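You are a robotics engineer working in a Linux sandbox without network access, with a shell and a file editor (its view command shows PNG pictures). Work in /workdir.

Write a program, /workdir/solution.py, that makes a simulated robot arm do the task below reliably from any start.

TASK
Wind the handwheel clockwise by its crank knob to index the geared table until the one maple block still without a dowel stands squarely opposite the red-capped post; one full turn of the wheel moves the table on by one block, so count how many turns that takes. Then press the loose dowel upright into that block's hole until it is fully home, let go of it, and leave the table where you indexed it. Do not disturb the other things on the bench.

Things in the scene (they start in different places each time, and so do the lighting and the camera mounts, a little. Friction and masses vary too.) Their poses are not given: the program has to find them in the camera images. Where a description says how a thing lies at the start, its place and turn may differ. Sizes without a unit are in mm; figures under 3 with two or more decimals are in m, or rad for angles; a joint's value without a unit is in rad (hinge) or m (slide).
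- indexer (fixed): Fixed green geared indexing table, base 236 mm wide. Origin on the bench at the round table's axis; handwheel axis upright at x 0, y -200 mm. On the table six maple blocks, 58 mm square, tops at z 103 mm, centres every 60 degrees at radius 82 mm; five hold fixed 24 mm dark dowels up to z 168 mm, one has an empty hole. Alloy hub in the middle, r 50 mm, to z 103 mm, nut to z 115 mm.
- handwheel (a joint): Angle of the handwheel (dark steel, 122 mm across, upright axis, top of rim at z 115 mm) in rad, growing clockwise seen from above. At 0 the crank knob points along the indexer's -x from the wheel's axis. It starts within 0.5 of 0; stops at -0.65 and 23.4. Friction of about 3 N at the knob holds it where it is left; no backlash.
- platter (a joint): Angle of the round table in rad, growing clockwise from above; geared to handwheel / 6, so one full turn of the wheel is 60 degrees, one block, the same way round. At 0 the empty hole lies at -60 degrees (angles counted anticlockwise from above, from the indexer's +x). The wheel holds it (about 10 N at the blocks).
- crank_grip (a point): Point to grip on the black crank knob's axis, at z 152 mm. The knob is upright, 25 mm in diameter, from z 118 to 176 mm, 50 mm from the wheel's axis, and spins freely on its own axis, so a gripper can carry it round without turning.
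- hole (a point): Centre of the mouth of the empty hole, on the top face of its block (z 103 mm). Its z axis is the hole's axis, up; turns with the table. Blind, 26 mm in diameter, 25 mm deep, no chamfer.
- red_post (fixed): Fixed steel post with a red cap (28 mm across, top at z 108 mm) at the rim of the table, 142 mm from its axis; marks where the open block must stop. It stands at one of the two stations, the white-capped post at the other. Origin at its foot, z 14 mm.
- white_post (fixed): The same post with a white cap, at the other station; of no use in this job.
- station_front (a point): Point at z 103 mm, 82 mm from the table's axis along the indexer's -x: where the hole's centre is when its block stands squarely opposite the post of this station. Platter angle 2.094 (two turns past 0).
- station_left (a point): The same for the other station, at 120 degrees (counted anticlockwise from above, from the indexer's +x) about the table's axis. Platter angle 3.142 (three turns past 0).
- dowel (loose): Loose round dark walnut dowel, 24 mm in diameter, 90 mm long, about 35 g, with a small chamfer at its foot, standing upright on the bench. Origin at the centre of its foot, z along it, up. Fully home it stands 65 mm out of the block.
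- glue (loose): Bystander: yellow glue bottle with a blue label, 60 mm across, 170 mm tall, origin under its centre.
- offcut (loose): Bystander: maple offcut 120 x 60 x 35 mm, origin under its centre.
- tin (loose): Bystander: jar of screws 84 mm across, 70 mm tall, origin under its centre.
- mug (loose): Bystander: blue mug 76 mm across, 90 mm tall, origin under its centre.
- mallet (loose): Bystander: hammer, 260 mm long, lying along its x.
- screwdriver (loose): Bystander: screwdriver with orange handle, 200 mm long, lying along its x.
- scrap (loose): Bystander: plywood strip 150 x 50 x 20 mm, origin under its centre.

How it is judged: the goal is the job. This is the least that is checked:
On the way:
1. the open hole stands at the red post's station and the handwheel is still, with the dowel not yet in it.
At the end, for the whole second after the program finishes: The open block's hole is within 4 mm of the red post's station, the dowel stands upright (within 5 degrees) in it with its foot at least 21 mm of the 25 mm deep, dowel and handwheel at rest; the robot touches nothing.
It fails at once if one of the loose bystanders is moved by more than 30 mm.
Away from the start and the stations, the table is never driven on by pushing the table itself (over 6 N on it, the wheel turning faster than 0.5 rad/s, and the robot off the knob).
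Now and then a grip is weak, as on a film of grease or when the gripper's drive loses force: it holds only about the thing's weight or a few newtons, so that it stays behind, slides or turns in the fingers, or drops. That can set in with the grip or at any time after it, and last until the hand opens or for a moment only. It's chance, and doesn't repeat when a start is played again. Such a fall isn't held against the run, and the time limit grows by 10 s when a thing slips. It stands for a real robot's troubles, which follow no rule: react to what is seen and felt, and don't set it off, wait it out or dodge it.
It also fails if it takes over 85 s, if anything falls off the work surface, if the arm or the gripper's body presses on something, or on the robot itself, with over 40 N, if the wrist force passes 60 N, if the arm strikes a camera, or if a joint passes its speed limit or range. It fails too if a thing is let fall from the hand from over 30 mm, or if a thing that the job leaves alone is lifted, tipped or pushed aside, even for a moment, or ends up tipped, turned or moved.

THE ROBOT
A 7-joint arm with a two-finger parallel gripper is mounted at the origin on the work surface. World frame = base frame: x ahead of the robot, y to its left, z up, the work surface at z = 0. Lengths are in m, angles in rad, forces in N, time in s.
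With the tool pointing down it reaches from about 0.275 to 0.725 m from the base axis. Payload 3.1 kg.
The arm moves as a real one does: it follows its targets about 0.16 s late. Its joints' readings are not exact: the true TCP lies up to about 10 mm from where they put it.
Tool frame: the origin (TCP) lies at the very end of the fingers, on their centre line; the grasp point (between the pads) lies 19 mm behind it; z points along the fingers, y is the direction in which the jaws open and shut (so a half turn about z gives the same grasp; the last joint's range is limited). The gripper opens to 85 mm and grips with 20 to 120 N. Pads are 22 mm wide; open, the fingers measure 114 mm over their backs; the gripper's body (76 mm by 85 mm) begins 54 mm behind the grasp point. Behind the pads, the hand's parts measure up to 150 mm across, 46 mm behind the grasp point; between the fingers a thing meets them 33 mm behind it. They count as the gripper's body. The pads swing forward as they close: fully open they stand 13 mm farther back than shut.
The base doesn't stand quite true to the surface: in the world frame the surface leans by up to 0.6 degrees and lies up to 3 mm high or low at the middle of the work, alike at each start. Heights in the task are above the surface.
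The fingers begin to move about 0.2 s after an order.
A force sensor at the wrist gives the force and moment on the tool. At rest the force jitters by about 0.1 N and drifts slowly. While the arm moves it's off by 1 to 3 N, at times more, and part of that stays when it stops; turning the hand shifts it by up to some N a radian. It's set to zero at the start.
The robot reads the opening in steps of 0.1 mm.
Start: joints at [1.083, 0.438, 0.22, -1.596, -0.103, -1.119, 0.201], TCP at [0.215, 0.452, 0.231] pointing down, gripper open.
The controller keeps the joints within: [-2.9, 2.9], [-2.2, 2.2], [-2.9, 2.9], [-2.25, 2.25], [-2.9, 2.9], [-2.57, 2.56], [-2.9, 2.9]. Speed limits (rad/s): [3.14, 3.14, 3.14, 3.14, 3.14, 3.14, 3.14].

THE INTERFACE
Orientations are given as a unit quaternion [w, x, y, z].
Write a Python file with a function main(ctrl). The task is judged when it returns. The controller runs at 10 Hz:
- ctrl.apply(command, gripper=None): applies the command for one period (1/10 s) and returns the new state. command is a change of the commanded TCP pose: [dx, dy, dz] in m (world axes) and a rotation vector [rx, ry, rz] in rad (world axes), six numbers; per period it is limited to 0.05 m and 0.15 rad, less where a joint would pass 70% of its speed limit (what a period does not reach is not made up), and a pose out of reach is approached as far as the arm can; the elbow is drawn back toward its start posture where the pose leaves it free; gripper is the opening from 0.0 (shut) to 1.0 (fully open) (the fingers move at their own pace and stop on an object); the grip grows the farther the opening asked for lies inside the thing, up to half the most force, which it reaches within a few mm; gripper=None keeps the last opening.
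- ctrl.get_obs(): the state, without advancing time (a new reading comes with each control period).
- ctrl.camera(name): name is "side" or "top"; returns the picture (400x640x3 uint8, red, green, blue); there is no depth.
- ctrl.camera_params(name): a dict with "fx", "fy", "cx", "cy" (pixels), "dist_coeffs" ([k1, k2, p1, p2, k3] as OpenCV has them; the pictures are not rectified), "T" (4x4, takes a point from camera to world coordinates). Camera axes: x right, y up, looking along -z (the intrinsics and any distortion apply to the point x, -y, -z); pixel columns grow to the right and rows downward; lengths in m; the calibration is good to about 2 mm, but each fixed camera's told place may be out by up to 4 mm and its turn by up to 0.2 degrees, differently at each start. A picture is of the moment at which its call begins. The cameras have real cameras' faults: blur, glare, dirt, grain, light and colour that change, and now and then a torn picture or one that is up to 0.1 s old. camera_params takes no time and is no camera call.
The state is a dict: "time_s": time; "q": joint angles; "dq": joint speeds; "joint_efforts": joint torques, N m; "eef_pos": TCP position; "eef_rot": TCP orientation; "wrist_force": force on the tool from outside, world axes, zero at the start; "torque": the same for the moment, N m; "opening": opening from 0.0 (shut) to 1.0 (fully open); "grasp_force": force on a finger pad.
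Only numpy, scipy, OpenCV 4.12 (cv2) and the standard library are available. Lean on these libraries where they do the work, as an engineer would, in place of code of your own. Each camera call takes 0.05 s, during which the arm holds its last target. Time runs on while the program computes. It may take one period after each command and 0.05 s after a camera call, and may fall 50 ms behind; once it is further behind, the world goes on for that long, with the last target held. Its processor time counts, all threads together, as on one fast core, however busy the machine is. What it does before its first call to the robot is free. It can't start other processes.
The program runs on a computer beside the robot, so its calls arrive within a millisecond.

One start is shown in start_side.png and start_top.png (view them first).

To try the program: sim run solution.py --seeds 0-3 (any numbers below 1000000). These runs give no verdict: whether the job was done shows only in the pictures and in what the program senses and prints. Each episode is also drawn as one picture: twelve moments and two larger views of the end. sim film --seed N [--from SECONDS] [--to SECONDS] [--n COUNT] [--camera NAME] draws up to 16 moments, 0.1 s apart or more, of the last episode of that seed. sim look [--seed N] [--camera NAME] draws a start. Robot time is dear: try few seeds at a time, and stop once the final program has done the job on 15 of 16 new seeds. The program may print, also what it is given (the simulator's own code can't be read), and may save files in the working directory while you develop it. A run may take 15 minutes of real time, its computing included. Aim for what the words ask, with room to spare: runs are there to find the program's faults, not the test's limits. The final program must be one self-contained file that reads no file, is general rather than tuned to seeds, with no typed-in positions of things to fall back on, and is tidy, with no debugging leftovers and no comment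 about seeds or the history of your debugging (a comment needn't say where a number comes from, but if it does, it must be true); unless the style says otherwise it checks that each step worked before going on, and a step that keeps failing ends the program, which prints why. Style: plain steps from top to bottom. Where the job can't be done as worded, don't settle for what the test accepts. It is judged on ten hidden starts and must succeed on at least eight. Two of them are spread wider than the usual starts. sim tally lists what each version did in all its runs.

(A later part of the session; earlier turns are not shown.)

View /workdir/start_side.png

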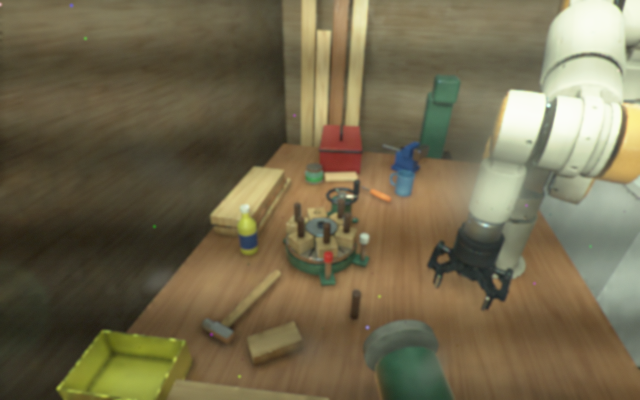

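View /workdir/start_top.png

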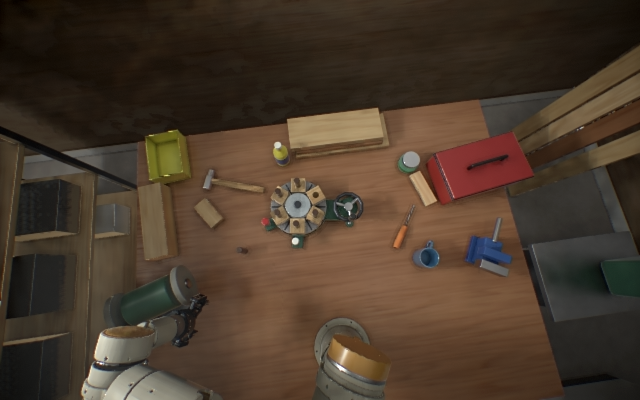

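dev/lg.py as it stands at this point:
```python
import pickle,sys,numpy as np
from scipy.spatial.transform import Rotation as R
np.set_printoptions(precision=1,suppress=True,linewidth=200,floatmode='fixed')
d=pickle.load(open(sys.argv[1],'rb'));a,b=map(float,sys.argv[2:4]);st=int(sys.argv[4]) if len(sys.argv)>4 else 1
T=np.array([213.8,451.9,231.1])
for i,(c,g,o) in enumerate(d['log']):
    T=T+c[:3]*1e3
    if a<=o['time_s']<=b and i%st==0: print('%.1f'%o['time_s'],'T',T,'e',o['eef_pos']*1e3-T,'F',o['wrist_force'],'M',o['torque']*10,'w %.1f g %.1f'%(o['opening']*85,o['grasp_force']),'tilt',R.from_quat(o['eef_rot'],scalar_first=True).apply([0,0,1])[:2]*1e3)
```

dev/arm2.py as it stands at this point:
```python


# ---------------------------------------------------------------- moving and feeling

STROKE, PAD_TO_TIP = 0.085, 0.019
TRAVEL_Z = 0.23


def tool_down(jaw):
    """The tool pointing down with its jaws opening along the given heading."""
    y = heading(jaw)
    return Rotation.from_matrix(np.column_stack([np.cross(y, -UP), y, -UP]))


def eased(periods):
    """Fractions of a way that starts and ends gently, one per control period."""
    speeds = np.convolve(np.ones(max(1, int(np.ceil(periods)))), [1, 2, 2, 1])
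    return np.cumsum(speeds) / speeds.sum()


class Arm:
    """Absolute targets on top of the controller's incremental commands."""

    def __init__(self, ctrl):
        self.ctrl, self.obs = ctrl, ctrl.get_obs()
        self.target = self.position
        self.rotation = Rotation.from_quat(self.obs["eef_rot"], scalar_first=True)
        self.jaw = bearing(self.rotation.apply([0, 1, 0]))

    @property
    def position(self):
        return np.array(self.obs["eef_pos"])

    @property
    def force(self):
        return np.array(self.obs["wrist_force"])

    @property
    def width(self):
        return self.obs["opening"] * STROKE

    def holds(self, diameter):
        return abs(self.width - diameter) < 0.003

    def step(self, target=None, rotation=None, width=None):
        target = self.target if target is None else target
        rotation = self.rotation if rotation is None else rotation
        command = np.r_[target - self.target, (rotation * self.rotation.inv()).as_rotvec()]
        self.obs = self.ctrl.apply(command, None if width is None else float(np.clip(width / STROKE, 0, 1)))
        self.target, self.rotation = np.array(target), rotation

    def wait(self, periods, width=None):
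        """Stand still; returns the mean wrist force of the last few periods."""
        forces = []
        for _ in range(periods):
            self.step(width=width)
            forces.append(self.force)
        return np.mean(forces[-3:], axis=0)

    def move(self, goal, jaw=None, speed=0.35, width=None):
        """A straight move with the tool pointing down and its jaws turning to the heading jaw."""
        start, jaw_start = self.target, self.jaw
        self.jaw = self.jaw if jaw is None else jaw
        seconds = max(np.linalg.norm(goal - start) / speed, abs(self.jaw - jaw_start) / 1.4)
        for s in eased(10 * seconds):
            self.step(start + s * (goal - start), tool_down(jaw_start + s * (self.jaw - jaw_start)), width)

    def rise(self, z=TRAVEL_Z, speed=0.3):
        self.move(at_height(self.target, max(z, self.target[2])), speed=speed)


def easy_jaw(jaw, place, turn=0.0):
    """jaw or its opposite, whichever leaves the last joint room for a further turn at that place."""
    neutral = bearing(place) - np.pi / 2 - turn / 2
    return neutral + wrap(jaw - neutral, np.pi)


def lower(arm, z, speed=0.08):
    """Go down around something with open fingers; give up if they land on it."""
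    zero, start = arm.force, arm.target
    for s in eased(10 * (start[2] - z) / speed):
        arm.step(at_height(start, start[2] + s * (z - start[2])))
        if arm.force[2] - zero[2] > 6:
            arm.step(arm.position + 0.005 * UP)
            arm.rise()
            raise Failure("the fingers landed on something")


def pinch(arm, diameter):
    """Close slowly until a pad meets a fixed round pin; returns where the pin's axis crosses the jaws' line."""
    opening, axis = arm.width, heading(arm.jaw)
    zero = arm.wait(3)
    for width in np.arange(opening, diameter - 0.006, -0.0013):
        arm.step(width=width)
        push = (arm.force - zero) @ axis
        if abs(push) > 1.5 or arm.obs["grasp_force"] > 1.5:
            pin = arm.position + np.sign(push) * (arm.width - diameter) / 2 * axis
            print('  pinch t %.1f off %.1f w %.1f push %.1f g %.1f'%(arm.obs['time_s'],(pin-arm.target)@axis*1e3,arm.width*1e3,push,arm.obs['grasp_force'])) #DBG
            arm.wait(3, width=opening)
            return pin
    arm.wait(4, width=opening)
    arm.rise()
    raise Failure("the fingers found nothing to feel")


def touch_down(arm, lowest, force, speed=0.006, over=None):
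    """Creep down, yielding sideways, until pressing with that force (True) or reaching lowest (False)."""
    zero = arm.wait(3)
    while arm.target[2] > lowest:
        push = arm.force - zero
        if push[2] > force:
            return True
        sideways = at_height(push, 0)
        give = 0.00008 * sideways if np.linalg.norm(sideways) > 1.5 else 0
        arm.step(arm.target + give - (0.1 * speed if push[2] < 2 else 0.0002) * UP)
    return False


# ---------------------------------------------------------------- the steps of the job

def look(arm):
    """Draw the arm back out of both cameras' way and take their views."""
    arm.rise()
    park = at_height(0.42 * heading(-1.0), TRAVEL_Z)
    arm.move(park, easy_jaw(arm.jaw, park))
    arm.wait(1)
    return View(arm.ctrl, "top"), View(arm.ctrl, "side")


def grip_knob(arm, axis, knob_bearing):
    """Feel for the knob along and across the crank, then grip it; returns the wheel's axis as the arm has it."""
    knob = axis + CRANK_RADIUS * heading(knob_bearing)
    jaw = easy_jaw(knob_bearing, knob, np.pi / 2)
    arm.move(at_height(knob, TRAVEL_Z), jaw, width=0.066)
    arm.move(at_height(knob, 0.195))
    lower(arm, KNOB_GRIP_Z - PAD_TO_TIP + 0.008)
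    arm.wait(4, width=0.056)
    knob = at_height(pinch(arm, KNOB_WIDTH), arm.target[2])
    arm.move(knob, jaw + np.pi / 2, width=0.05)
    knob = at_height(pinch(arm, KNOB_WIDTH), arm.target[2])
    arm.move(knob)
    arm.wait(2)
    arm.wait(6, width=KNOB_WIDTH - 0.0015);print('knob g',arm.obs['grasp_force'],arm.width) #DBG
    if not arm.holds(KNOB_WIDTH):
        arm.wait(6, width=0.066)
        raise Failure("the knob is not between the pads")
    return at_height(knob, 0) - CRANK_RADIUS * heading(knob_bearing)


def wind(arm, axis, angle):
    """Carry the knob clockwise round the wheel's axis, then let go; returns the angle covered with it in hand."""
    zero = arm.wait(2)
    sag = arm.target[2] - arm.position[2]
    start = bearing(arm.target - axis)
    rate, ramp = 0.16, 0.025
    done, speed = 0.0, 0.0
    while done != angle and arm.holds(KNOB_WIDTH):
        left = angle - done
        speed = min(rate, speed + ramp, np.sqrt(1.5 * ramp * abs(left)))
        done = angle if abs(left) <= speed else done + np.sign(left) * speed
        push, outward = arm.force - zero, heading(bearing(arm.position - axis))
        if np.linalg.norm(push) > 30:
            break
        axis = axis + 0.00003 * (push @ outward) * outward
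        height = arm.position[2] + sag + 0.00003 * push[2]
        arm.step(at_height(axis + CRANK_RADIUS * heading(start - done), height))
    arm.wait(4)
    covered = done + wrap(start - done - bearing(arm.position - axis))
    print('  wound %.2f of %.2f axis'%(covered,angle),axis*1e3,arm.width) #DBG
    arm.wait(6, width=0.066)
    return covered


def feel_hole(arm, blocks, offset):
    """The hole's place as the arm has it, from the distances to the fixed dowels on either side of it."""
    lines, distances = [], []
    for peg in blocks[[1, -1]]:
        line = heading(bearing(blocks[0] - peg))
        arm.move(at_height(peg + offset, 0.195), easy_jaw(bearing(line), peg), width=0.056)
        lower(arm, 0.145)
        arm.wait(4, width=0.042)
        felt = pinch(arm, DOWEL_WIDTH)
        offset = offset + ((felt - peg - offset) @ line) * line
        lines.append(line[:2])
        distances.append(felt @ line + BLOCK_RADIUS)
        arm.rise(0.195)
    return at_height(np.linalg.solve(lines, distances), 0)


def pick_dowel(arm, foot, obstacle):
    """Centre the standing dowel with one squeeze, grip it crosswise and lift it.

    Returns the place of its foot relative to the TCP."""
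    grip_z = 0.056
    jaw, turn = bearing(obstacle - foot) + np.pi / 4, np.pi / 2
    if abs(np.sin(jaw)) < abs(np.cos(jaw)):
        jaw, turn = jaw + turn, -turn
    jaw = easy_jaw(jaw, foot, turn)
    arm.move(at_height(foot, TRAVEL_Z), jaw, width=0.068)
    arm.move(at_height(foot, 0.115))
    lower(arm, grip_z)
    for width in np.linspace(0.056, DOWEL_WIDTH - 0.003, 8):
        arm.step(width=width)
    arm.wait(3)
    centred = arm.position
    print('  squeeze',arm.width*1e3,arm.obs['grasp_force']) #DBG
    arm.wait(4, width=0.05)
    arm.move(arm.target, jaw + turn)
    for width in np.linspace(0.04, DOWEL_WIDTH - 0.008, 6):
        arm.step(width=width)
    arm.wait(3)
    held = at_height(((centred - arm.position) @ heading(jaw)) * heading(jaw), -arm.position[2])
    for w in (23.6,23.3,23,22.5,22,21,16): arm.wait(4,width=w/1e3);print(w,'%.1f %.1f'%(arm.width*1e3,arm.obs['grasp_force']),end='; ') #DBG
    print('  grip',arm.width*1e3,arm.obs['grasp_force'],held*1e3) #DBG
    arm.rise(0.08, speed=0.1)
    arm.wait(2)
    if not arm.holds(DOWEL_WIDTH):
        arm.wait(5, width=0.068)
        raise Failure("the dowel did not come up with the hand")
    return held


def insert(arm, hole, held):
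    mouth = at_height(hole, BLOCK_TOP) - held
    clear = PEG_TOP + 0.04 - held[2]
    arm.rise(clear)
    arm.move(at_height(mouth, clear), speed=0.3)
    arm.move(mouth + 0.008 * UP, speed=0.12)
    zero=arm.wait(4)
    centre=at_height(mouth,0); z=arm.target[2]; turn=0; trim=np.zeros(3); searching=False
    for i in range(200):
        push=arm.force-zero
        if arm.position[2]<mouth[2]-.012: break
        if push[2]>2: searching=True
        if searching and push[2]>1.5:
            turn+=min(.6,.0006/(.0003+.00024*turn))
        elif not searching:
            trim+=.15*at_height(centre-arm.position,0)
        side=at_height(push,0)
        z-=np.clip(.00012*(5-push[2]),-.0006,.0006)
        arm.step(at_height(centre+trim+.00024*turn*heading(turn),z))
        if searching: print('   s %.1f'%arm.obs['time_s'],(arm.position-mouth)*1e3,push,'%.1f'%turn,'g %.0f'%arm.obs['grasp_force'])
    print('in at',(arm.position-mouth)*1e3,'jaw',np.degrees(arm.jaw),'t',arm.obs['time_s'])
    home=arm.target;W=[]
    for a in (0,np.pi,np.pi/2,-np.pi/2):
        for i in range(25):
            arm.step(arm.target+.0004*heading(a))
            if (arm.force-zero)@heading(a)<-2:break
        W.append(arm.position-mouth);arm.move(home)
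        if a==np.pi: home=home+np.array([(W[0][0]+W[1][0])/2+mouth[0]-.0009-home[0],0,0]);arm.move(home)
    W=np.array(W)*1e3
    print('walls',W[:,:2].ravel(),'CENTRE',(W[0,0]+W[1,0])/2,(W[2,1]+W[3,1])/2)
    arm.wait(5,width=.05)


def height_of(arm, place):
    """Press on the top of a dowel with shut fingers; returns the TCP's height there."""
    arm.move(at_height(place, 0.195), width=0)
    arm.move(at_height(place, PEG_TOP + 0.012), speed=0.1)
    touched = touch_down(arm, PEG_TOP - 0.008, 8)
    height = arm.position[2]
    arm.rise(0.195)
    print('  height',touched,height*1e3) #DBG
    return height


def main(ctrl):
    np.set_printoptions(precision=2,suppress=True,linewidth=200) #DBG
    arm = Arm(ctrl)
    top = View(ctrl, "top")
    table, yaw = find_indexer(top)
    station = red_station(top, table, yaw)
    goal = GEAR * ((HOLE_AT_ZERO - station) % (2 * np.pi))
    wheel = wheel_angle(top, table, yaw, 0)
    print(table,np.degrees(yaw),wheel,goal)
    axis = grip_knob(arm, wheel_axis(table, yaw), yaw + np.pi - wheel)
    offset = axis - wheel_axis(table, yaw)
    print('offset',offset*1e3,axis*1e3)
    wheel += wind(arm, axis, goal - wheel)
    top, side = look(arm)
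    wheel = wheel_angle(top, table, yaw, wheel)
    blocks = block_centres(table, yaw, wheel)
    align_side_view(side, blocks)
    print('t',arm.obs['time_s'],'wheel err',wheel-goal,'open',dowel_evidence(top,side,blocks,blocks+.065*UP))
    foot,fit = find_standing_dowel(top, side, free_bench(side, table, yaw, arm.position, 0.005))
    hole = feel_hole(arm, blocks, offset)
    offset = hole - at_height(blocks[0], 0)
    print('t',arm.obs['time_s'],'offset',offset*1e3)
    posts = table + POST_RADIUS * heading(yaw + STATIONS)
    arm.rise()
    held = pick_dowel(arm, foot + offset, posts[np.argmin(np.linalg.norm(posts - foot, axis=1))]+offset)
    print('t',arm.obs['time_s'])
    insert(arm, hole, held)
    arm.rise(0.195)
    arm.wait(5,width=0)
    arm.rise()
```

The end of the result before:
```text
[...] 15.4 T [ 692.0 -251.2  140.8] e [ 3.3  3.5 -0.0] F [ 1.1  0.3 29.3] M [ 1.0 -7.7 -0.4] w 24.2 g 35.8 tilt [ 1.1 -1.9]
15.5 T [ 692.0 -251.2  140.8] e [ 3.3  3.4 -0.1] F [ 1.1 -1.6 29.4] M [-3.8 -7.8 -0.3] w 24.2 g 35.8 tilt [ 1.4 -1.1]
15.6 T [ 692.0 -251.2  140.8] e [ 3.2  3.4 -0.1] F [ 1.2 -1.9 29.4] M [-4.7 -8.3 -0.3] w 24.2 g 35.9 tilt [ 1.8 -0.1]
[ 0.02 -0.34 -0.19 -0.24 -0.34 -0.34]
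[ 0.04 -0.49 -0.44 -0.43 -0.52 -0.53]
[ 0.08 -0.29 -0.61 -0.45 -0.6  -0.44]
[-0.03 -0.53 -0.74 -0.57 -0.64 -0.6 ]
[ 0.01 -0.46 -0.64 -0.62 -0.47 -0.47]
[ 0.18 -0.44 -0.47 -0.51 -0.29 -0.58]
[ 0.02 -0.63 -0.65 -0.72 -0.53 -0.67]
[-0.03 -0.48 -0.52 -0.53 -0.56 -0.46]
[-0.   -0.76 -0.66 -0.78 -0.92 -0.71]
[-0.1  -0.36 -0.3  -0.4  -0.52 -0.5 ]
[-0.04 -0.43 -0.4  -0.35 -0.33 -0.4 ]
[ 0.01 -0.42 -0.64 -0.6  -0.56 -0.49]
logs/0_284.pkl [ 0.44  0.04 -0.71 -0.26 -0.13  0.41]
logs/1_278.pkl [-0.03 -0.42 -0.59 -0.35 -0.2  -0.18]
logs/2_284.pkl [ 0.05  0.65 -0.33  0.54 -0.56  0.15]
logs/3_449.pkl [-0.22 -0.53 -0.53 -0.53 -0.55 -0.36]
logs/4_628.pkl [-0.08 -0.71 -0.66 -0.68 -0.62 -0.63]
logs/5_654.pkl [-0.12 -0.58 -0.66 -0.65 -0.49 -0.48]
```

```bash
cd /workdir; python3 - <<'E'
s=open('dev/arm2.py').read()
a=s.index("def wind");b=s.index("def feel_hole")
s=s[:a]+'''def wind(arm, axis, angle):
    """Carry the knob clockwise round the wheel's axis, then let go; returns the angle covered with it in hand."""
    zero, sag = arm.wait(2), arm.target[2] - arm.position[2]
    start = bearing(arm.target - axis)
    rate, ramp = 0.17, 0.025
    done, speed, push = 0.0, 0.0, np.zeros(3)
    F=[]
    while done != angle and arm.holds(KNOB_WIDTH) and np.linalg.norm(arm.force - zero) < 45:
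        push += 0.6 * (arm.force - zero - push)
        F.append(arm.force-zero)
        left = angle - done
        easy = np.interp(np.linalg.norm(push), [10, 25], [rate, rate / 2])
        speed = min(easy, speed + ramp, np.sqrt(1.5 * ramp * abs(left)))
        done = angle if abs(left) <= speed else done + np.sign(left) * speed
        outward = heading(bearing(arm.position - axis))
        axis = axis + 0.00001 * (push @ outward) * outward
        radius = CRANK_RADIUS + 0.0002 * (push @ outward)
        height = arm.position[2] + sag + 0.00012 * push[2]
        arm.step(at_height(axis + radius * heading(start - done), height))
    arm.wait(4)
    covered = done + wrap(start - done - bearing(arm.position - axis))
    print('  wound %.2f of %.2f axis'%(covered,angle),axis*1e3,arm.width,np.min(F,0),np.max(F,0),np.std(F,0),len(F)) #DBG
    arm.wait(5, width=0.066)
    return covered


'''+s[b:]
open('dev/arm2.py','w').write(s)
s=s.replace("    top, side = look(arm)\n","    return\n")
open('dev/arm3.py','w').write(s)
E
cat dev/vis.py dev/arm3.py dev/tail.py > dev/e2.py; sim run dev/e2.py --seeds 1-2;  python3 dev/lg.py $(ls -t logs/*284.pkl|head -1) 12.4 20
```

```text
seed 1: ran (27.57 s, 0.23 s of it while the program computed)
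  peaks (forces smoothed over 0.04 s; joint_speed as a share of its limit): {'wrist_N': 28.86, 'joint_speed': 0.38}
  printed:
    [ 0.62 -0.01  0.  ] 7.262214646132872 0.24434609527920614 18.84955592153876
      pinch t 6.5 off -10.5 w 43.1 push -1.6 g 0.6
      pinch t 10.8 off 1.3 w 25.4 push 2.7 g 1.3
    knob g 32.9312002658844 0.02422201405152225
    offset [11.02 -2.84  0.  ] [ 655.93 -215.5     0.  ]
      wound 18.58 of 18.61 axis [ 654.38 -220.49    0.  ] 0.02422201405152225 [-13.14 -14.4   -8.33] [11.8   2.05 25.85] [5.44 3.76 5.91] 129
    LOG /workdir/logs/7_284.pkl
seed 2: ran (26.83 s, 0.08 s of it while the program computed)
  peaks (forces smoothed over 0.04 s; joint_speed as a share of its limit): {'wrist_N': 28.48, 'joint_speed': 0.37}
  printed:
    [0.55 0.05 0.  ] -14.877047314877565 0.16580627893946132 18.84955592153876
      pinch t 7.0 off -6.9 w 35.2 push -2.2 g 1.0
      pinch t 11.1 off -2.4 w 27.9 push -2.7 g 1.3
    knob g 32.89460778236389 0.02422201405152225
    offset [ 8.7  -1.19  0.  ] [ 504.05 -140.91    0.  ]
      wound 18.67 of 18.68 axis [ 502.96 -141.85    0.  ] 0.02422201405152225 [ -5.6   -7.78 -14.16] [ 9.95  8.19 24.35] [4.21 3.98 5.46] 118
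    LOG /workdir/logs/6_628.pkl
seed 1 drawn, picture: /workdir/pics/film_23_1.png
seed 2 drawn, picture: /workdir/pics/film_23_2.png
2 run
12.5 T [ 606.3 -209.6  141.0] e [ 1.1 -0.1  0.3] F [-4.2  1.8  3.3] M [ 3.0  0.8 -0.4] w 24.2 g 32.9 tilt [ 0.7 -1.3]
12.6 T [ 606.4 -208.4  141.0] e [ 1.0 -1.4  0.3] F [-4.0  1.9  3.8] M [ 3.3  0.5 -0.5] w 24.2 g 33.0 tilt [ 0.7 -1.3]
12.7 T [ 606.9 -205.9  141.0] e [ 0.5 -3.8  0.3] F [-2.7 -0.5  2.0] M [-1.8 -2.2 -0.4] w 24.2 g 32.9 tilt [ 0.6 -2.3]
12.8 T [ 607.9 -202.3  140.9] e [-0.5 -7.0  0.4] F [-1.9 -4.5 -0.3] M [-8.4 -4.7 -0.1] w 24.2 g 32.8 tilt [ 0.1 -3.8]
12.9 T [ 609.7 -197.7  140.7] e [-1.7 -8.4  0.6] F [-2.0 -4.3  0.1] M [-8.8 -3.4 -0.3] w 24.2 g 32.8 tilt [-0.3 -3.3]
13.0 T [ 612.5 -192.1  140.7] e [-2.9 -9.1  0.6] F [-2.3 -4.4  1.4] M [-9.4 -2.9 -0.1] w 24.2 g 32.9 tilt [-0.5 -2.8]
13.1 T [ 616.6 -186.0  140.7] e [-4.7 -9.8  0.6] F [-4.4 -3.3  4.5] M [-8.6  0.6 -0.1] w 24.2 g 33.1 tilt [ 0.1 -2.7]
13.2 T [ 622.1 -179.6  141.0] e [ -6.9 -10.4   0.3] F [-4.4 -3.0  4.9] M [-9.0  0.8 -0.1] w 24.2 g 33.2 tilt [-0.1 -2.1]
13.3 T [ 628.6 -174.4  141.0] e [-9.1 -9.9  0.2] F [-3.8 -4.2  4.1] M [-11.2   0.5  -0.0] w 24.2 g 33.3 tilt [-0.4 -0.9]
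13.4 T [ 636.1 -170.6  141.0] e [-10.1  -7.6   0.2] F [-4.2 -4.5  4.0] M [-12.4   0.4   0.0] w 24.2 g 33.3 tilt [-0.3 -1.4]
13.5 T [ 644.1 -168.0  141.0] e [-10.9  -5.5   0.2] F [-5.6 -6.5  4.9] M [-13.1   1.5  -0.1] w 24.2 g 33.3 tilt [-0.4 -1.4]
13.6 T [ 652.4 -167.0  141.0] e [-12.0  -3.3   0.1] F [-6.2 -5.5  6.6] M [-11.5   3.7   0.0] w 24.2 g 33.4 tilt [-1.3 -1.4]
13.7 T [ 660.7 -167.2  141.2] e [-12.4  -1.1  -0.0] F [-6.6 -5.1  7.2] M [-10.9   5.3  -0.0] w 24.2 g 33.5 tilt [-1.9 -1.2]
13.8 T [ 668.8 -168.7  141.2] e [-12.5   1.1  -0.1] F [-7.1 -4.8  8.0] M [-10.0   6.7   0.1] w 24.2 g 33.5 tilt [-2.4 -1.1]
13.9 T [ 676.6 -171.6  141.3] e [-12.2   3.3  -0.2] F [-7.5 -4.5  8.5] M [-9.4  8.0 -0.1] w 24.2 g 33.6 tilt [-3.0 -1.0]
14.0 T [ 683.7 -175.8  141.4] e [-11.6   5.3  -0.3] F [-8.8 -3.5  9.2] M [-8.5  9.4  0.1] w 24.2 g 33.6 tilt [-3.5 -0.9]
14.1 T [ 690.1 -181.1  141.4] e [-10.7   7.4  -0.3] F [-10.1  -5.1   9.0] M [-10.9  12.4   0.1] w 24.2 g 33.7 tilt [-4.5 -1.6]
14.2 T [ 695.3 -187.5  141.4] e [-9.6  9.8 -0.4] F [-12.6  -7.0  10.9] M [-14.5  17.8   0.2] w 24.2 g 33.8 tilt [-6.7 -3.2]
14.3 T [ 698.7 -194.3  141.5] e [-7.9 11.9 -0.6] F [-17.2  -8.7  12.3] M [-17.0  25.1   0.5] w 24.2 g 33.9 tilt [-9.3 -4.7]
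14.4 T [ 700.4 -200.5  141.6] e [-5.1 12.7 -0.7] F [-17.4  -6.2  14.0] M [-12.3  25.3   0.3] w 24.2 g 33.9 tilt [-9.1 -3.5]
14.5 T [ 701.8 -206.3  141.8] e [-3.3 13.3 -0.9] F [-16.5  -2.4  12.9] M [-7.6 23.1  0.0] w 24.2 g 34.1 tilt [-8.1 -1.7]
14.6 T [ 702.9 -212.5  141.7] e [-2.1 14.7 -0.9] F [-15.2  -0.5  12.3] M [-4.0 20.8 -0.1] w 24.2 g 34.0 tilt [-7.4 -0.0]
14.7 T [ 703.1 -219.2  141.6] e [-0.6 16.3 -0.8] F [-13.1   0.4  12.4] M [-1.1 18.9 -0.0] w 24.2 g 34.1 tilt [-6.5  1.2]
14.8 T [ 702.5 -226.3  141.6] e [ 1.4 17.7 -0.8] F [-11.3   1.7  12.9] M [ 1.3 16.2 -0.2] w 24.2 g 34.2 tilt [-5.2  2.2]
14.9 T [ 700.7 -233.5  141.6] e [ 3.9 18.9 -0.8] F [-9.1  2.4 14.6] M [ 3.3 11.4 -0.3] w 24.2 g 34.4 tilt [-3.0  3.3]
15.0 T [ 697.7 -240.6  141.8] e [ 6.9 19.6 -1.0] F [-5.4  3.1 13.9] M [ 3.7  4.4 -0.3] w 24.2 g 34.5 tilt [-0.1  4.3]
15.1 T [ 693.7 -247.5  141.7] e [10.0 19.5 -0.9] F [ 0.9  3.1 13.1] M [ 2.4 -6.9 -0.7] w 24.2 g 34.5 tilt [3.3 5.5]
15.2 T [ 688.7 -254.1  141.8] e [12.3 16.8 -1.1] F [ 3.6  0.5 27.6] M [ -0.1 -12.8  -0.5] w 24.2 g 35.9 tilt [4.7 2.5]
15.3 T [ 684.5 -258.3  142.6] e [12.7 13.5 -1.8] F [ 5.9 -1.1 23.9] M [ -5.4 -17.6  -0.3] w 24.2 g 35.6 tilt [5.8 0.4]
15.4 T [ 680.4 -261.7  142.9] e [12.3 10.5 -1.9] F [ 7.6 -5.9 18.3] M [-10.9 -18.9  -0.2] w 24.2 g 34.9 tilt [ 5.4 -0.9]
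15.5 T [ 675.7 -264.8  142.7] e [12.5  8.9 -1.6] F [ 6.2 -6.9 16.9] M [-13.8 -18.4  -0.2] w 24.2 g 34.6 tilt [ 4.6 -1.7]
15.6 T [ 670.2 -267.1  142.5] e [13.5  7.5 -1.5] F [ 4.9 -7.2 16.7] M [-15.5 -16.9  -0.1] w 24.2 g 34.6 tilt [ 4.4 -2.3]
15.7 T [ 664.2 -268.5  142.4] e [14.2  5.6 -1.3] F [ 4.0 -8.0 16.4] M [-17.6 -15.2  -0.1] w 24.2 g 34.6 tilt [ 3.9 -3.3]
15.8 T [ 657.9 -269.3  142.4] e [14.6  3.7 -1.2] F [ 3.7 -9.7 14.7] M [-20.3 -13.3   0.1] w 24.2 g 34.5 tilt [ 3.3 -4.5]
15.9 T [ 651.5 -269.4  142.3] e [14.5  1.9 -1.1] F [  1.9 -11.6  15.1] M [-22.7 -11.0  -0.0] w 24.2 g 34.4 tilt [ 2.2 -5.6]
16.0 T [ 645.2 -268.7  142.4] e [14.1  0.2 -1.1] F [  0.7 -12.4  15.1] M [-23.7  -8.0   0.3] w 24.2 g 34.4 tilt [ 1.0 -6.2]
16.1 T [ 639.1 -267.3  142.4] e [13.4 -1.2 -1.1] F [ -1.8 -12.7  13.9] M [-23.9  -5.0   0.4] w 24.2 g 34.3 tilt [-0.3 -6.5]
16.2 T [ 633.1 -265.0  142.3] e [12.9 -2.6 -1.0] F [ -3.5 -11.0  15.3] M [-23.6  -2.2   0.4] w 24.2 g 34.3 tilt [-1.4 -6.6]
16.3 T [ 627.5 -261.8  142.4] e [12.2 -4.1 -1.1] F [ -3.9 -10.9  15.2] M [-23.0   0.6   0.4] w 24.2 g 34.4 tilt [-2.4 -6.5]
16.4 T [ 622.1 -257.8  142.4] e [11.3 -5.4 -1.1] F [-4.8 -9.6 16.4] M [-19.4   1.8   0.1] w 24.2 g 34.3 tilt [-3.1 -5.7]
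16.5 T [ 617.4 -253.2  142.5] e [10.5 -6.8 -1.2] F [-4.1 -5.5 15.7] M [-12.1  -0.5  -0.2] w 24.2 g 34.5 tilt [-2.2 -3.4]
16.6 T [ 613.4 -247.2  142.5] e [ 9.7 -8.9 -1.2] F [-2.1 -3.3 15.3] M [-8.8 -3.2 -0.2] w 24.2 g 34.4 tilt [-0.7 -1.7]
16.7 T [ 610.1 -240.5  142.5] e [  8.2 -10.6  -1.2] F [-3.3 -4.4 15.4] M [-10.0  -1.0  -0.2] w 24.2 g 34.4 tilt [-1.7 -1.9]
16.8 T [ 607.4 -233.5  142.4] e [  6.7 -11.7  -1.1] F [-4.6 -5.0 15.1] M [-10.9   1.5  -0.1] w 24.2 g 34.4 tilt [-2.9 -2.3]
16.9 T [ 605.6 -226.2  142.4] e [  5.1 -12.3  -1.1] F [-6.1 -4.6 15.0] M [-10.6   3.5  -0.1] w 24.2 g 34.4 tilt [-3.9 -2.4]
17.0 T [ 604.8 -218.7  142.4] e [  3.4 -12.6  -1.1] F [-6.9 -4.7 16.0] M [-9.8  4.7 -0.2] w 24.2 g 34.4 tilt [-4.5 -2.3]
17.1 T [ 605.2 -211.3  142.4] e [  1.7 -12.4  -1.2] F [-7.1 -4.2 14.8] M [-9.1  5.0 -0.0] w 24.2 g 34.4 tilt [-4.9 -2.0]
17.2 T [ 606.8 -204.0  142.3] e [ -0.1 -12.0  -1.1] F [-6.4 -2.9 14.9] M [-8.0  5.2 -0.0] w 24.2 g 34.3 tilt [-5.0 -1.7]
17.3 T [ 609.6 -196.9  142.3] e [ -2.1 -11.6  -1.1] F [-7.4 -3.6 15.3] M [-7.1  5.8 -0.1] w 24.2 g 34.4 tilt [-5.3 -1.6]
17.4 T [ 613.3 -190.3  142.3] e [ -3.7 -10.8  -1.2] F [-7.7 -3.4 16.5] M [-6.0  6.2 -0.0] w 24.2 g 34.5 tilt [-5.5 -1.5]
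17.5 T [ 617.9 -184.5  142.3] e [-5.1 -9.2 -1.1] F [-1.8 -5.2 10.3] M [-11.0  -4.3  -0.0] w 24.2 g 34.1 tilt [-3.7 -1.8]
17.6 T [ 624.3 -179.6  142.0] e [-7.4 -7.8 -0.6] F [-3.4 -4.8 -5.3] M [-11.5  -2.2  -0.1] w 24.2 g 32.8 tilt [-0.6 -0.9]
17.7 T [ 631.4 -175.1  140.9] e [-10.1  -7.3   0.4] F [-5.8 -4.2  0.2] M [-9.9  2.3 -0.1] w 24.2 g 33.1 tilt [-2.1  0.3]
17.8 T [ 639.0 -171.6  140.7] e [-11.2  -5.3   0.5] F [-9.3 -0.5  7.3] M [-1.9  8.7 -0.1] w 24.2 g 33.7 tilt [-2.9  0.6]
17.9 T [ 647.0 -169.0  141.1] e [-10.9  -3.2   0.1] F [-7.1  0.3  9.5] M [-1.6  7.6 -0.3] w 24.2 g 34.0 tilt [-1.1  1.0]
18.0 T [ 655.4 -168.2  141.3] e [-11.6  -1.2  -0.2] F [-7.5 -0.7  7.8] M [-3.4  6.9 -0.2] w 24.2 g 34.0 tilt [-1.1  0.5]
18.1 T [ 663.8 -169.0  141.4] e [-12.0   1.1  -0.2] F [-6.6 -0.6  7.1] M [-4.4  6.7 -0.2] w 24.2 g 33.9 tilt [-1.5  0.3]
18.2 T [ 672.0 -171.3  141.3] e [-11.9   3.4  -0.2] F [-7.5 -1.3  6.9] M [-4.3  7.1 -0.1] w 24.2 g 33.9 tilt [-1.8  0.2]
18.3 T [ 679.6 -174.9  141.3] e [-11.2   5.6  -0.1] F [-7.3 -0.9  7.7] M [-4.1  7.5  0.0] w 24.2 g 33.9 tilt [-1.9  0.3]
18.4 T [ 686.5 -179.7  141.3] e [-10.4   7.5  -0.2] F [-7.7 -1.7  8.5] M [-3.8  8.4 -0.1] w 24.2 g 34.0 tilt [-2.1  0.2]
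18.5 T [ 692.4 -185.6  141.4] e [-9.3  9.6 -0.3] F [-10.2  -3.3   9.3] M [-7.5 12.0 -0.0] w 24.2 g 34.0 tilt [-3.2 -1.0]
18.6 T [ 697.0 -192.6  141.4] e [-7.9 12.0 -0.4] F [-14.0  -5.9   9.3] M [-11.7  18.3   0.2] w 24.2 g 34.0 tilt [-5.5 -2.8]
18.7 T [ 699.8 -199.9  141.4] e [-6.0 14.1 -0.4] F [-15.8  -6.5  11.3] M [-11.5  23.4   0.1] w 24.2 g 34.2 tilt [-7.6 -3.6]
18.8 T [ 701.4 -206.7  141.5] e [-3.4 14.7 -0.6] F [-16.1  -2.8  13.2] M [-7.2 22.4  0.0] w 24.2 g 34.2 tilt [-6.7 -2.3]
18.9 T [ 702.4 -213.2  141.7] e [-1.6 15.5 -0.8] F [-14.3  -1.2  13.3] M [-3.3 20.1 -0.1] w 24.2 g 34.3 tilt [-5.7 -0.6]
19.0 T [ 702.8 -220.1  141.7] e [-0.1 16.6 -0.8] F [-13.0   1.3  11.9] M [-0.5 17.8 -0.2] w 24.2 g 34.3 tilt [-4.9  0.7]
19.1 T [ 702.3 -227.3  141.6] e [ 1.8 18.0 -0.8] F [-11.9   1.4  11.7] M [ 1.9 15.6 -0.3] w 24.2 g 34.4 tilt [-4.0  1.9]
19.2 T [ 700.5 -234.7  141.5] e [ 4.2 19.0 -0.7] F [-10.5   2.3  12.9] M [ 3.7 12.1 -0.3] w 24.2 g 34.5 tilt [-2.3  2.9]
19.3 T [ 697.4 -241.9  141.6] e [ 7.1 19.4 -0.8] F [-5.5  3.4 13.1] M [ 4.4  6.3 -0.3] w 24.2 g 34.6 tilt [0.2 3.7]
19.4 T [ 693.5 -249.1  141.7] e [10.0 19.5 -0.8] F [-1.6  2.9 12.5] M [ 3.5 -2.7 -0.5] w 24.2 g 34.7 tilt [3.2 4.9]
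19.5 T [ 688.2 -255.7  141.7] e [12.1 16.7 -1.0] F [ 0.6  1.1 28.9] M [ 1.6 -7.0 -0.6] w 24.2 g 36.2 tilt [3.7 2.3]
19.6 T [ 684.0 -259.8  142.6] e [12.4 13.5 -1.9] F [ 2.7  0.4 25.4] M [ -1.0 -10.5  -0.4] w 24.2 g 35.9 tilt [4.3 0.5]
19.7 T [ 679.9 -263.0  143.0] e [12.0 10.7 -2.1] F [ 2.2 -3.0 20.1] M [ -5.6 -12.6  -0.3] w 24.2 g 35.4 tilt [ 3.9 -0.3]
19.8 T [ 674.8 -265.9  142.8] e [12.7  9.3 -1.8] F [ 4.3 -4.7 16.9] M [ -8.5 -13.2  -0.3] w 24.2 g 35.1 tilt [ 3.6 -0.8]
19.9 T [ 669.0 -268.5  142.5] e [14.1  8.4 -1.5] F [ 4.1 -4.8 16.5] M [-10.9 -13.5  -0.2] w 24.2 g 35.0 tilt [ 3.9 -1.5]
20.0 T [ 662.7 -270.0  142.4] e [15.0  6.7 -1.3] F [ 2.4 -5.8 16.9] M [-12.4 -11.9  -0.1] w 24.2 g 34.9 tilt [ 3.7 -2.4]
```

```bash
cd /workdir; cat > dev/g.py <<'E'
import pickle,sys,numpy as np
for f in sys.argv[1:]:
    d=pickle.load(open(f,'rb'));last=-9;out=[]
    for c,g,o in d['log']:
        if abs(o['grasp_force']-last)>max(1.5,.15*last):
            last=o['grasp_force'];out.append('%.1f:g%.1f w%.1f z%.0f'%(o['time_s'],last,o['opening']*85,o['eef_pos'][2]*1e3))
    print(f,' | '.join(out))
E
python3 dev/g.py logs/1_278.pkl logs/5_654.pkl;  python3 dev/lg.py logs/5_654.pkl 44 58 3
```

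```text
logs/1_278.pkl 0.5:g0.0 w85.0 z231 | 7.2:g2.7 w36.5 z142 | 7.4:g0.0 w48.4 z141 | 11.8:g20.4 w24.4 z141 | 11.9:g0.0 w37.7 z141 | 12.7:g60.6 w23.7 z141 | 22.0:g0.0 w37.0 z140 | 30.0:g2.0 w29.1 z145 | 30.1:g3.7 w27.7 z145 | 30.3:g0.0 w39.7 z145 | 35.5:g1.9 w23.9 z145 | 35.6:g26.8 w23.1 z145 | 35.7:g55.7 w22.4 z146 | 35.8:g0.0 w35.6 z145 | 43.4:g58.8 w22.6 z56 | 43.8:g0.0 w35.8 z56 | 46.4:g58.6 w22.6 z56 | 47.8:g24.3 w23.2 z128 | 47.9:g5.0 w23.7 z151 | 53.4:g58.5 w22.6 z151 | 60.7:g0.0 w35.8 z126 | 64.2:g3.2 w0.0 z174 | 64.3:g6.3 w0.0 z174 | 64.6:g0.0 w0.0 z178 | 67.1:g4.6 w-0.0 z174 | 67.3:g3.0 w-0.0 z174 | 67.4:g0.0 w0.0 z178
logs/5_654.pkl 0.6:g0.0 w85.0 z231 | 7.8:g2.0 w30.0 z141 | 8.0:g0.0 w41.9 z141 | 11.3:g1.6 w34.5 z141 | 11.5:g0.0 w46.3 z141 | 12.5:g29.0 w24.2 z141 | 13.6:g33.4 w24.2 z141 | 21.7:g0.0 w37.4 z140 | 29.4:g2.2 w26.5 z145 | 29.5:g3.7 w25.2 z145 | 29.7:g0.0 w37.2 z145 | 34.7:g2.2 w23.9 z145 | 34.8:g27.0 w23.1 z145 | 34.9:g55.8 w22.4 z145 | 35.0:g0.0 w35.6 z145 | 39.9:g58.6 w22.6 z56 | 40.3:g0.0 w35.8 z56 | 42.6:g58.6 w22.6 z57 | 43.1:g8.4 w23.6 z58 | 43.5:g11.8 w23.5 z56 | 43.9:g18.5 w23.4 z56 | 44.3:g30.3 w23.1 z56 | 61.7:g0.0 w36.4 z148
44.0 T [607.1 280.1  56.0] e [ 0.9 -0.3  0.2] F [-0.7  0.2 -0.4] M [-0.1  0.0  0.1] w 23.4 g 18.5 tilt [1.2 0.9]
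44.3 T [607.1 280.1  56.0] e [ 0.8 -0.3  0.2] F [-0.8  0.2 -0.3] M [-0.2 -0.0  0.0] w 23.1 g 30.3 tilt [1.2 0.8]
44.6 T [607.1 280.1  56.0] e [ 0.9 -0.4  0.2] F [-0.7  0.2 -0.2] M [-0.1 -0.1  0.1] w 23.1 g 30.1 tilt [1.2 0.8]
44.9 T [607.1 280.1  56.0] e [ 0.9 -0.3  0.2] F [-0.6  0.2 -0.3] M [ 0.0 -0.1  0.2] w 23.1 g 30.1 tilt [1.3 0.9]
45.2 T [607.1 280.1  56.0] e [ 0.9 -0.4  0.2] F [-0.7  0.1 -0.4] M [-0.1  0.0  0.0] w 23.2 g 26.3 tilt [1.2 0.8]
45.5 T [607.1 280.1  56.0] e [ 0.9 -0.4  0.2] F [-0.8  0.3 -0.4] M [-0.0  0.0 -0.0] w 23.2 g 26.3 tilt [1.3 0.9]
45.8 T [607.1 280.1  61.3] e [ 1.1  0.0 -4.7] F [-0.7  0.1 -0.1] M [-0.1 -0.2 -0.1] w 23.2 g 26.3 tilt [1.7 1.8]
46.1 T [607.1 280.1  78.7] e [ 0.6 -0.4 -9.6] F [-1.3  1.2 -1.1] M [-0.2 -0.1  0.0] w 23.2 g 26.3 tilt [-0.5  0.8]
46.4 T [607.1 280.1  80.0] e [ 0.8  0.0 -0.5] F [-0.5  0.2 -0.4] M [-0.1  0.0 -0.0] w 23.2 g 26.3 tilt [1.2 1.4]
46.7 T [607.1 280.1 119.8] e [  0.0  -2.2 -28.0] F [-1.5  0.4 -1.8] M [-0.2 -0.1  0.2] w 23.2 g 26.3 tilt [-1.7 -2.8]
47.0 T [607.1 280.1 199.4] e [  0.2   1.5 -38.8] F [-1.1 -0.0 -1.8] M [-0.2 -0.0  0.0] w 23.2 g 26.3 tilt [ 3.2 -2.2]
47.3 T [607.1 280.1 261.3] e [ -1.0   4.3 -24.2] F [-1.6  0.7  0.5] M [-0.1  0.0  0.1] w 23.2 g 26.3 tilt [2.0 4.0]
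47.6 T [599.7 262.9 265.7] e [ 6.5 17.6  0.3] F [ 0.3  1.8 -1.2] M [ 1.2 -1.2  0.0] w 23.2 g 26.3 tilt [4.1 3.3]
47.9 T [568.2 189.7 265.7] e [17.4 40.1  2.0] F [ 1.4  1.2 -0.3] M [ 0.1 -0.2  0.1] w 23.2 g 26.3 tilt [ 1.7 -1.2]
48.2 T [534.9 112.3 265.7] e [18.4 40.1  3.4] F [-0.9  0.6  0.2] M [-0.0  0.0  0.1] w 23.2 g 26.3 tilt [ 3.0 -2.0]
48.5 T [518.3  73.6 265.7] e [ 6.7 12.4  3.9] F [-1.8 -0.2 -0.8] M [-1.1  0.6  0.1] w 23.2 g 26.3 tilt [ 3.4 -2.8]
48.8 T [518.3  73.6 249.6] e [ 2.2  1.2 14.2] F [-0.6  0.8  0.3] M [ 0.1 -0.0  0.0] w 23.2 g 26.3 tilt [7.4 1.5]
49.1 T [518.3  73.6 217.2] e [ 0.8 -1.7 16.4] F [-1.1 -0.3 -1.0] M [-0.3 -0.2  0.1] w 23.2 g 26.4 tilt [0.7 3.8]
49.4 T [518.3  73.6 184.9] e [ 1.0 -0.3 16.3] F [-0.5  1.0 -0.7] M [-0.3 -0.1  0.2] w 23.2 g 26.3 tilt [1.0 1.8]
49.7 T [518.3  73.6 168.7] e [ 0.5 -0.3  5.1] F [-0.9 -0.1 -0.7] M [-0.1 -0.1  0.2] w 23.2 g 26.3 tilt [-0.3  0.8]
50.0 T [518.3  73.6 168.7] e [ 1.2 -0.3  0.7] F [-0.6  0.1 -0.3] M [ 0.0 -0.1  0.1] w 23.2 g 26.3 tilt [2.1 0.9]
50.3 T [517.9  73.7 167.5] e [ 1.4 -0.6  1.2] F [-0.6  0.2 -0.3] M [-0.1 -0.1  0.0] w 23.2 g 26.3 tilt [2.0 0.5]
50.6 T [517.5  73.9 165.8] e [ 1.2 -0.7  1.1] F [-0.5  0.3 -0.0] M [-0.2 -0.2  0.1] w 23.2 g 26.3 tilt [1.6 0.1]
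50.9 T [517.4  74.0 164.0] e [ 1.1 -0.7  1.1] F [-0.7  0.4 -0.4] M [-0.2 -0.1  0.3] w 23.2 g 26.3 tilt [1.6 0.1]
51.2 T [517.3  74.1 162.2] e [ 1.1 -0.7  1.1] F [-0.7  0.0 -0.5] M [-0.3 -0.1 -0.2] w 23.2 g 26.3 tilt [1.6 0.0]
51.5 T [517.2  74.1 160.4] e [ 1.1 -0.6  1.1] F [-0.6  0.1 -0.5] M [-0.2 -0.1  0.1] w 23.2 g 26.3 tilt [1.6 0.1]
51.8 T [517.2  74.1 158.6] e [ 0.9 -0.3  1.1] F [-0.5  0.0 -0.2] M [-0.1 -0.0  0.1] w 23.2 g 26.3 tilt [1.3 0.8]
52.1 T [517.3  74.0 156.9] e [ 0.8 -0.3  1.1] F [-0.7  0.3 -0.5] M [-0.2 -0.0  0.0] w 23.2 g 26.3 tilt [1.2 1.0]
52.4 T [517.3  73.9 155.2] e [ 0.8 -0.1  1.0] F [-1.1  0.8 -0.4] M [ 0.8  0.1 -0.0] w 23.2 g 26.4 tilt [1.1 1.2]
52.7 T [517.4  73.8 153.4] e [ 0.8 -0.1  1.0] F [-0.6  0.6 -0.1] M [0.7 0.2 0.1] w 23.2 g 26.4 tilt [1.0 1.4]
53.0 T [517.4  73.7 151.7] e [ 0.7 -0.1  0.9] F [-0.3  0.7 -0.5] M [0.9 0.3 0.1] w 23.2 g 26.3 tilt [1.0 1.6]
53.3 T [517.5  73.7 149.9] e [0.7 0.0 1.0] F [-0.6  0.8 -0.2] M [0.9 0.2 0.1] w 23.2 g 26.3 tilt [0.9 1.9]
53.6 T [517.5  73.6 148.2] e [ 0.8 -0.2  1.0] F [-0.5  0.3 -0.2] M [0.8 0.2 0.2] w 23.2 g 26.3 tilt [1.1 1.2]
53.9 T [518.3  73.6 147.6] e [ 0.0 -0.4  0.1] F [-0.8  0.5 -0.5] M [ 0.8  0.1 -0.1] w 23.2 g 26.3 tilt [0.7 0.7]
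54.2 T [519.5  73.6 147.6] e [-1.4 -0.6 -0.9] F [-1.1  0.6 -0.4] M [0.8 0.3 0.1] w 23.2 g 26.4 tilt [-1.0 -0.0]
54.5 T [519.8  73.6 147.6] e [ 0.1 -0.5 -0.3] F [-4.6 -0.5 -0.7] M [-2.2  9.8  0.1] w 23.2 g 26.3 tilt [ 0.0 -0.1]
54.8 T [517.5  73.6 147.6] e [ 2.5 -0.6 -0.3] F [-4.5 -0.7 -0.7] M [-2.8 10.3  0.1] w 23.2 g 26.3 tilt [-0.0 -0.2]
55.1 T [516.3  73.6 147.6] e [ 2.3 -0.8 -0.7] F [-0.6  0.4 -0.6] M [-0.1 -0.2  0.1] w 23.2 g 25.9 tilt [ 0.5 -0.3]
55.4 T [515.1  73.6 147.6] e [ 2.1 -0.6  0.3] F [ 0.5  0.4 -0.2] M [-0.3 -2.7 -0.1] w 23.2 g 25.9 tilt [2.3 0.6]
55.7 T [514.8  73.6 147.6] e [1.6 0.0 0.5] F [ 3.4  0.9 -0.7] M [  2.3 -10.2  -0.2] w 23.2 g 26.2 tilt [3.7 1.4]
56.0 T [517.5  73.6 147.6] e [-1.0  0.1  0.6] F [ 2.0  0.6 -1.0] M [ 1.3 -6.8 -0.0] w 23.2 g 26.2 tilt [3.5 1.5]
56.3 T [517.4  73.6 147.6] e [ 0.2 -0.0  0.9] F [-0.7  0.1 -0.5] M [-0.2 -0.2  0.1] w 23.2 g 25.9 tilt [1.8 1.0]
56.6 T [517.4  74.4 147.6] e [0.4 0.1 0.2] F [-0.6  0.3 -0.7] M [-0.2 -0.2  0.2] w 23.2 g 25.9 tilt [0.9 1.9]
56.9 T [517.4  75.6 147.6] e [ 0.7 -1.2  0.2] F [-0.8  0.1 -0.4] M [-0.2  0.1  0.0] w 23.2 g 25.9 tilt [0.8 0.9]
57.2 T [517.4  76.8 147.6] e [ 1.0 -2.3  0.2] F [-0.6  0.1 -0.4] M [-0.1  0.1 -0.1] w 23.2 g 25.9 tilt [1.2 0.9]
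57.5 T [517.4  78.0 147.6] e [ 1.0 -2.1  0.2] F [-1.1 -0.7 -0.5] M [-1.6  1.3  0.1] w 23.2 g 25.9 tilt [1.2 0.6]
57.8 T [517.4  79.2 147.6] e [ 0.6 -1.1  0.1] F [-1.6 -0.8 -0.4] M [-2.0  2.9  0.1] w 23.2 g 25.9 tilt [0.5 0.7]
```

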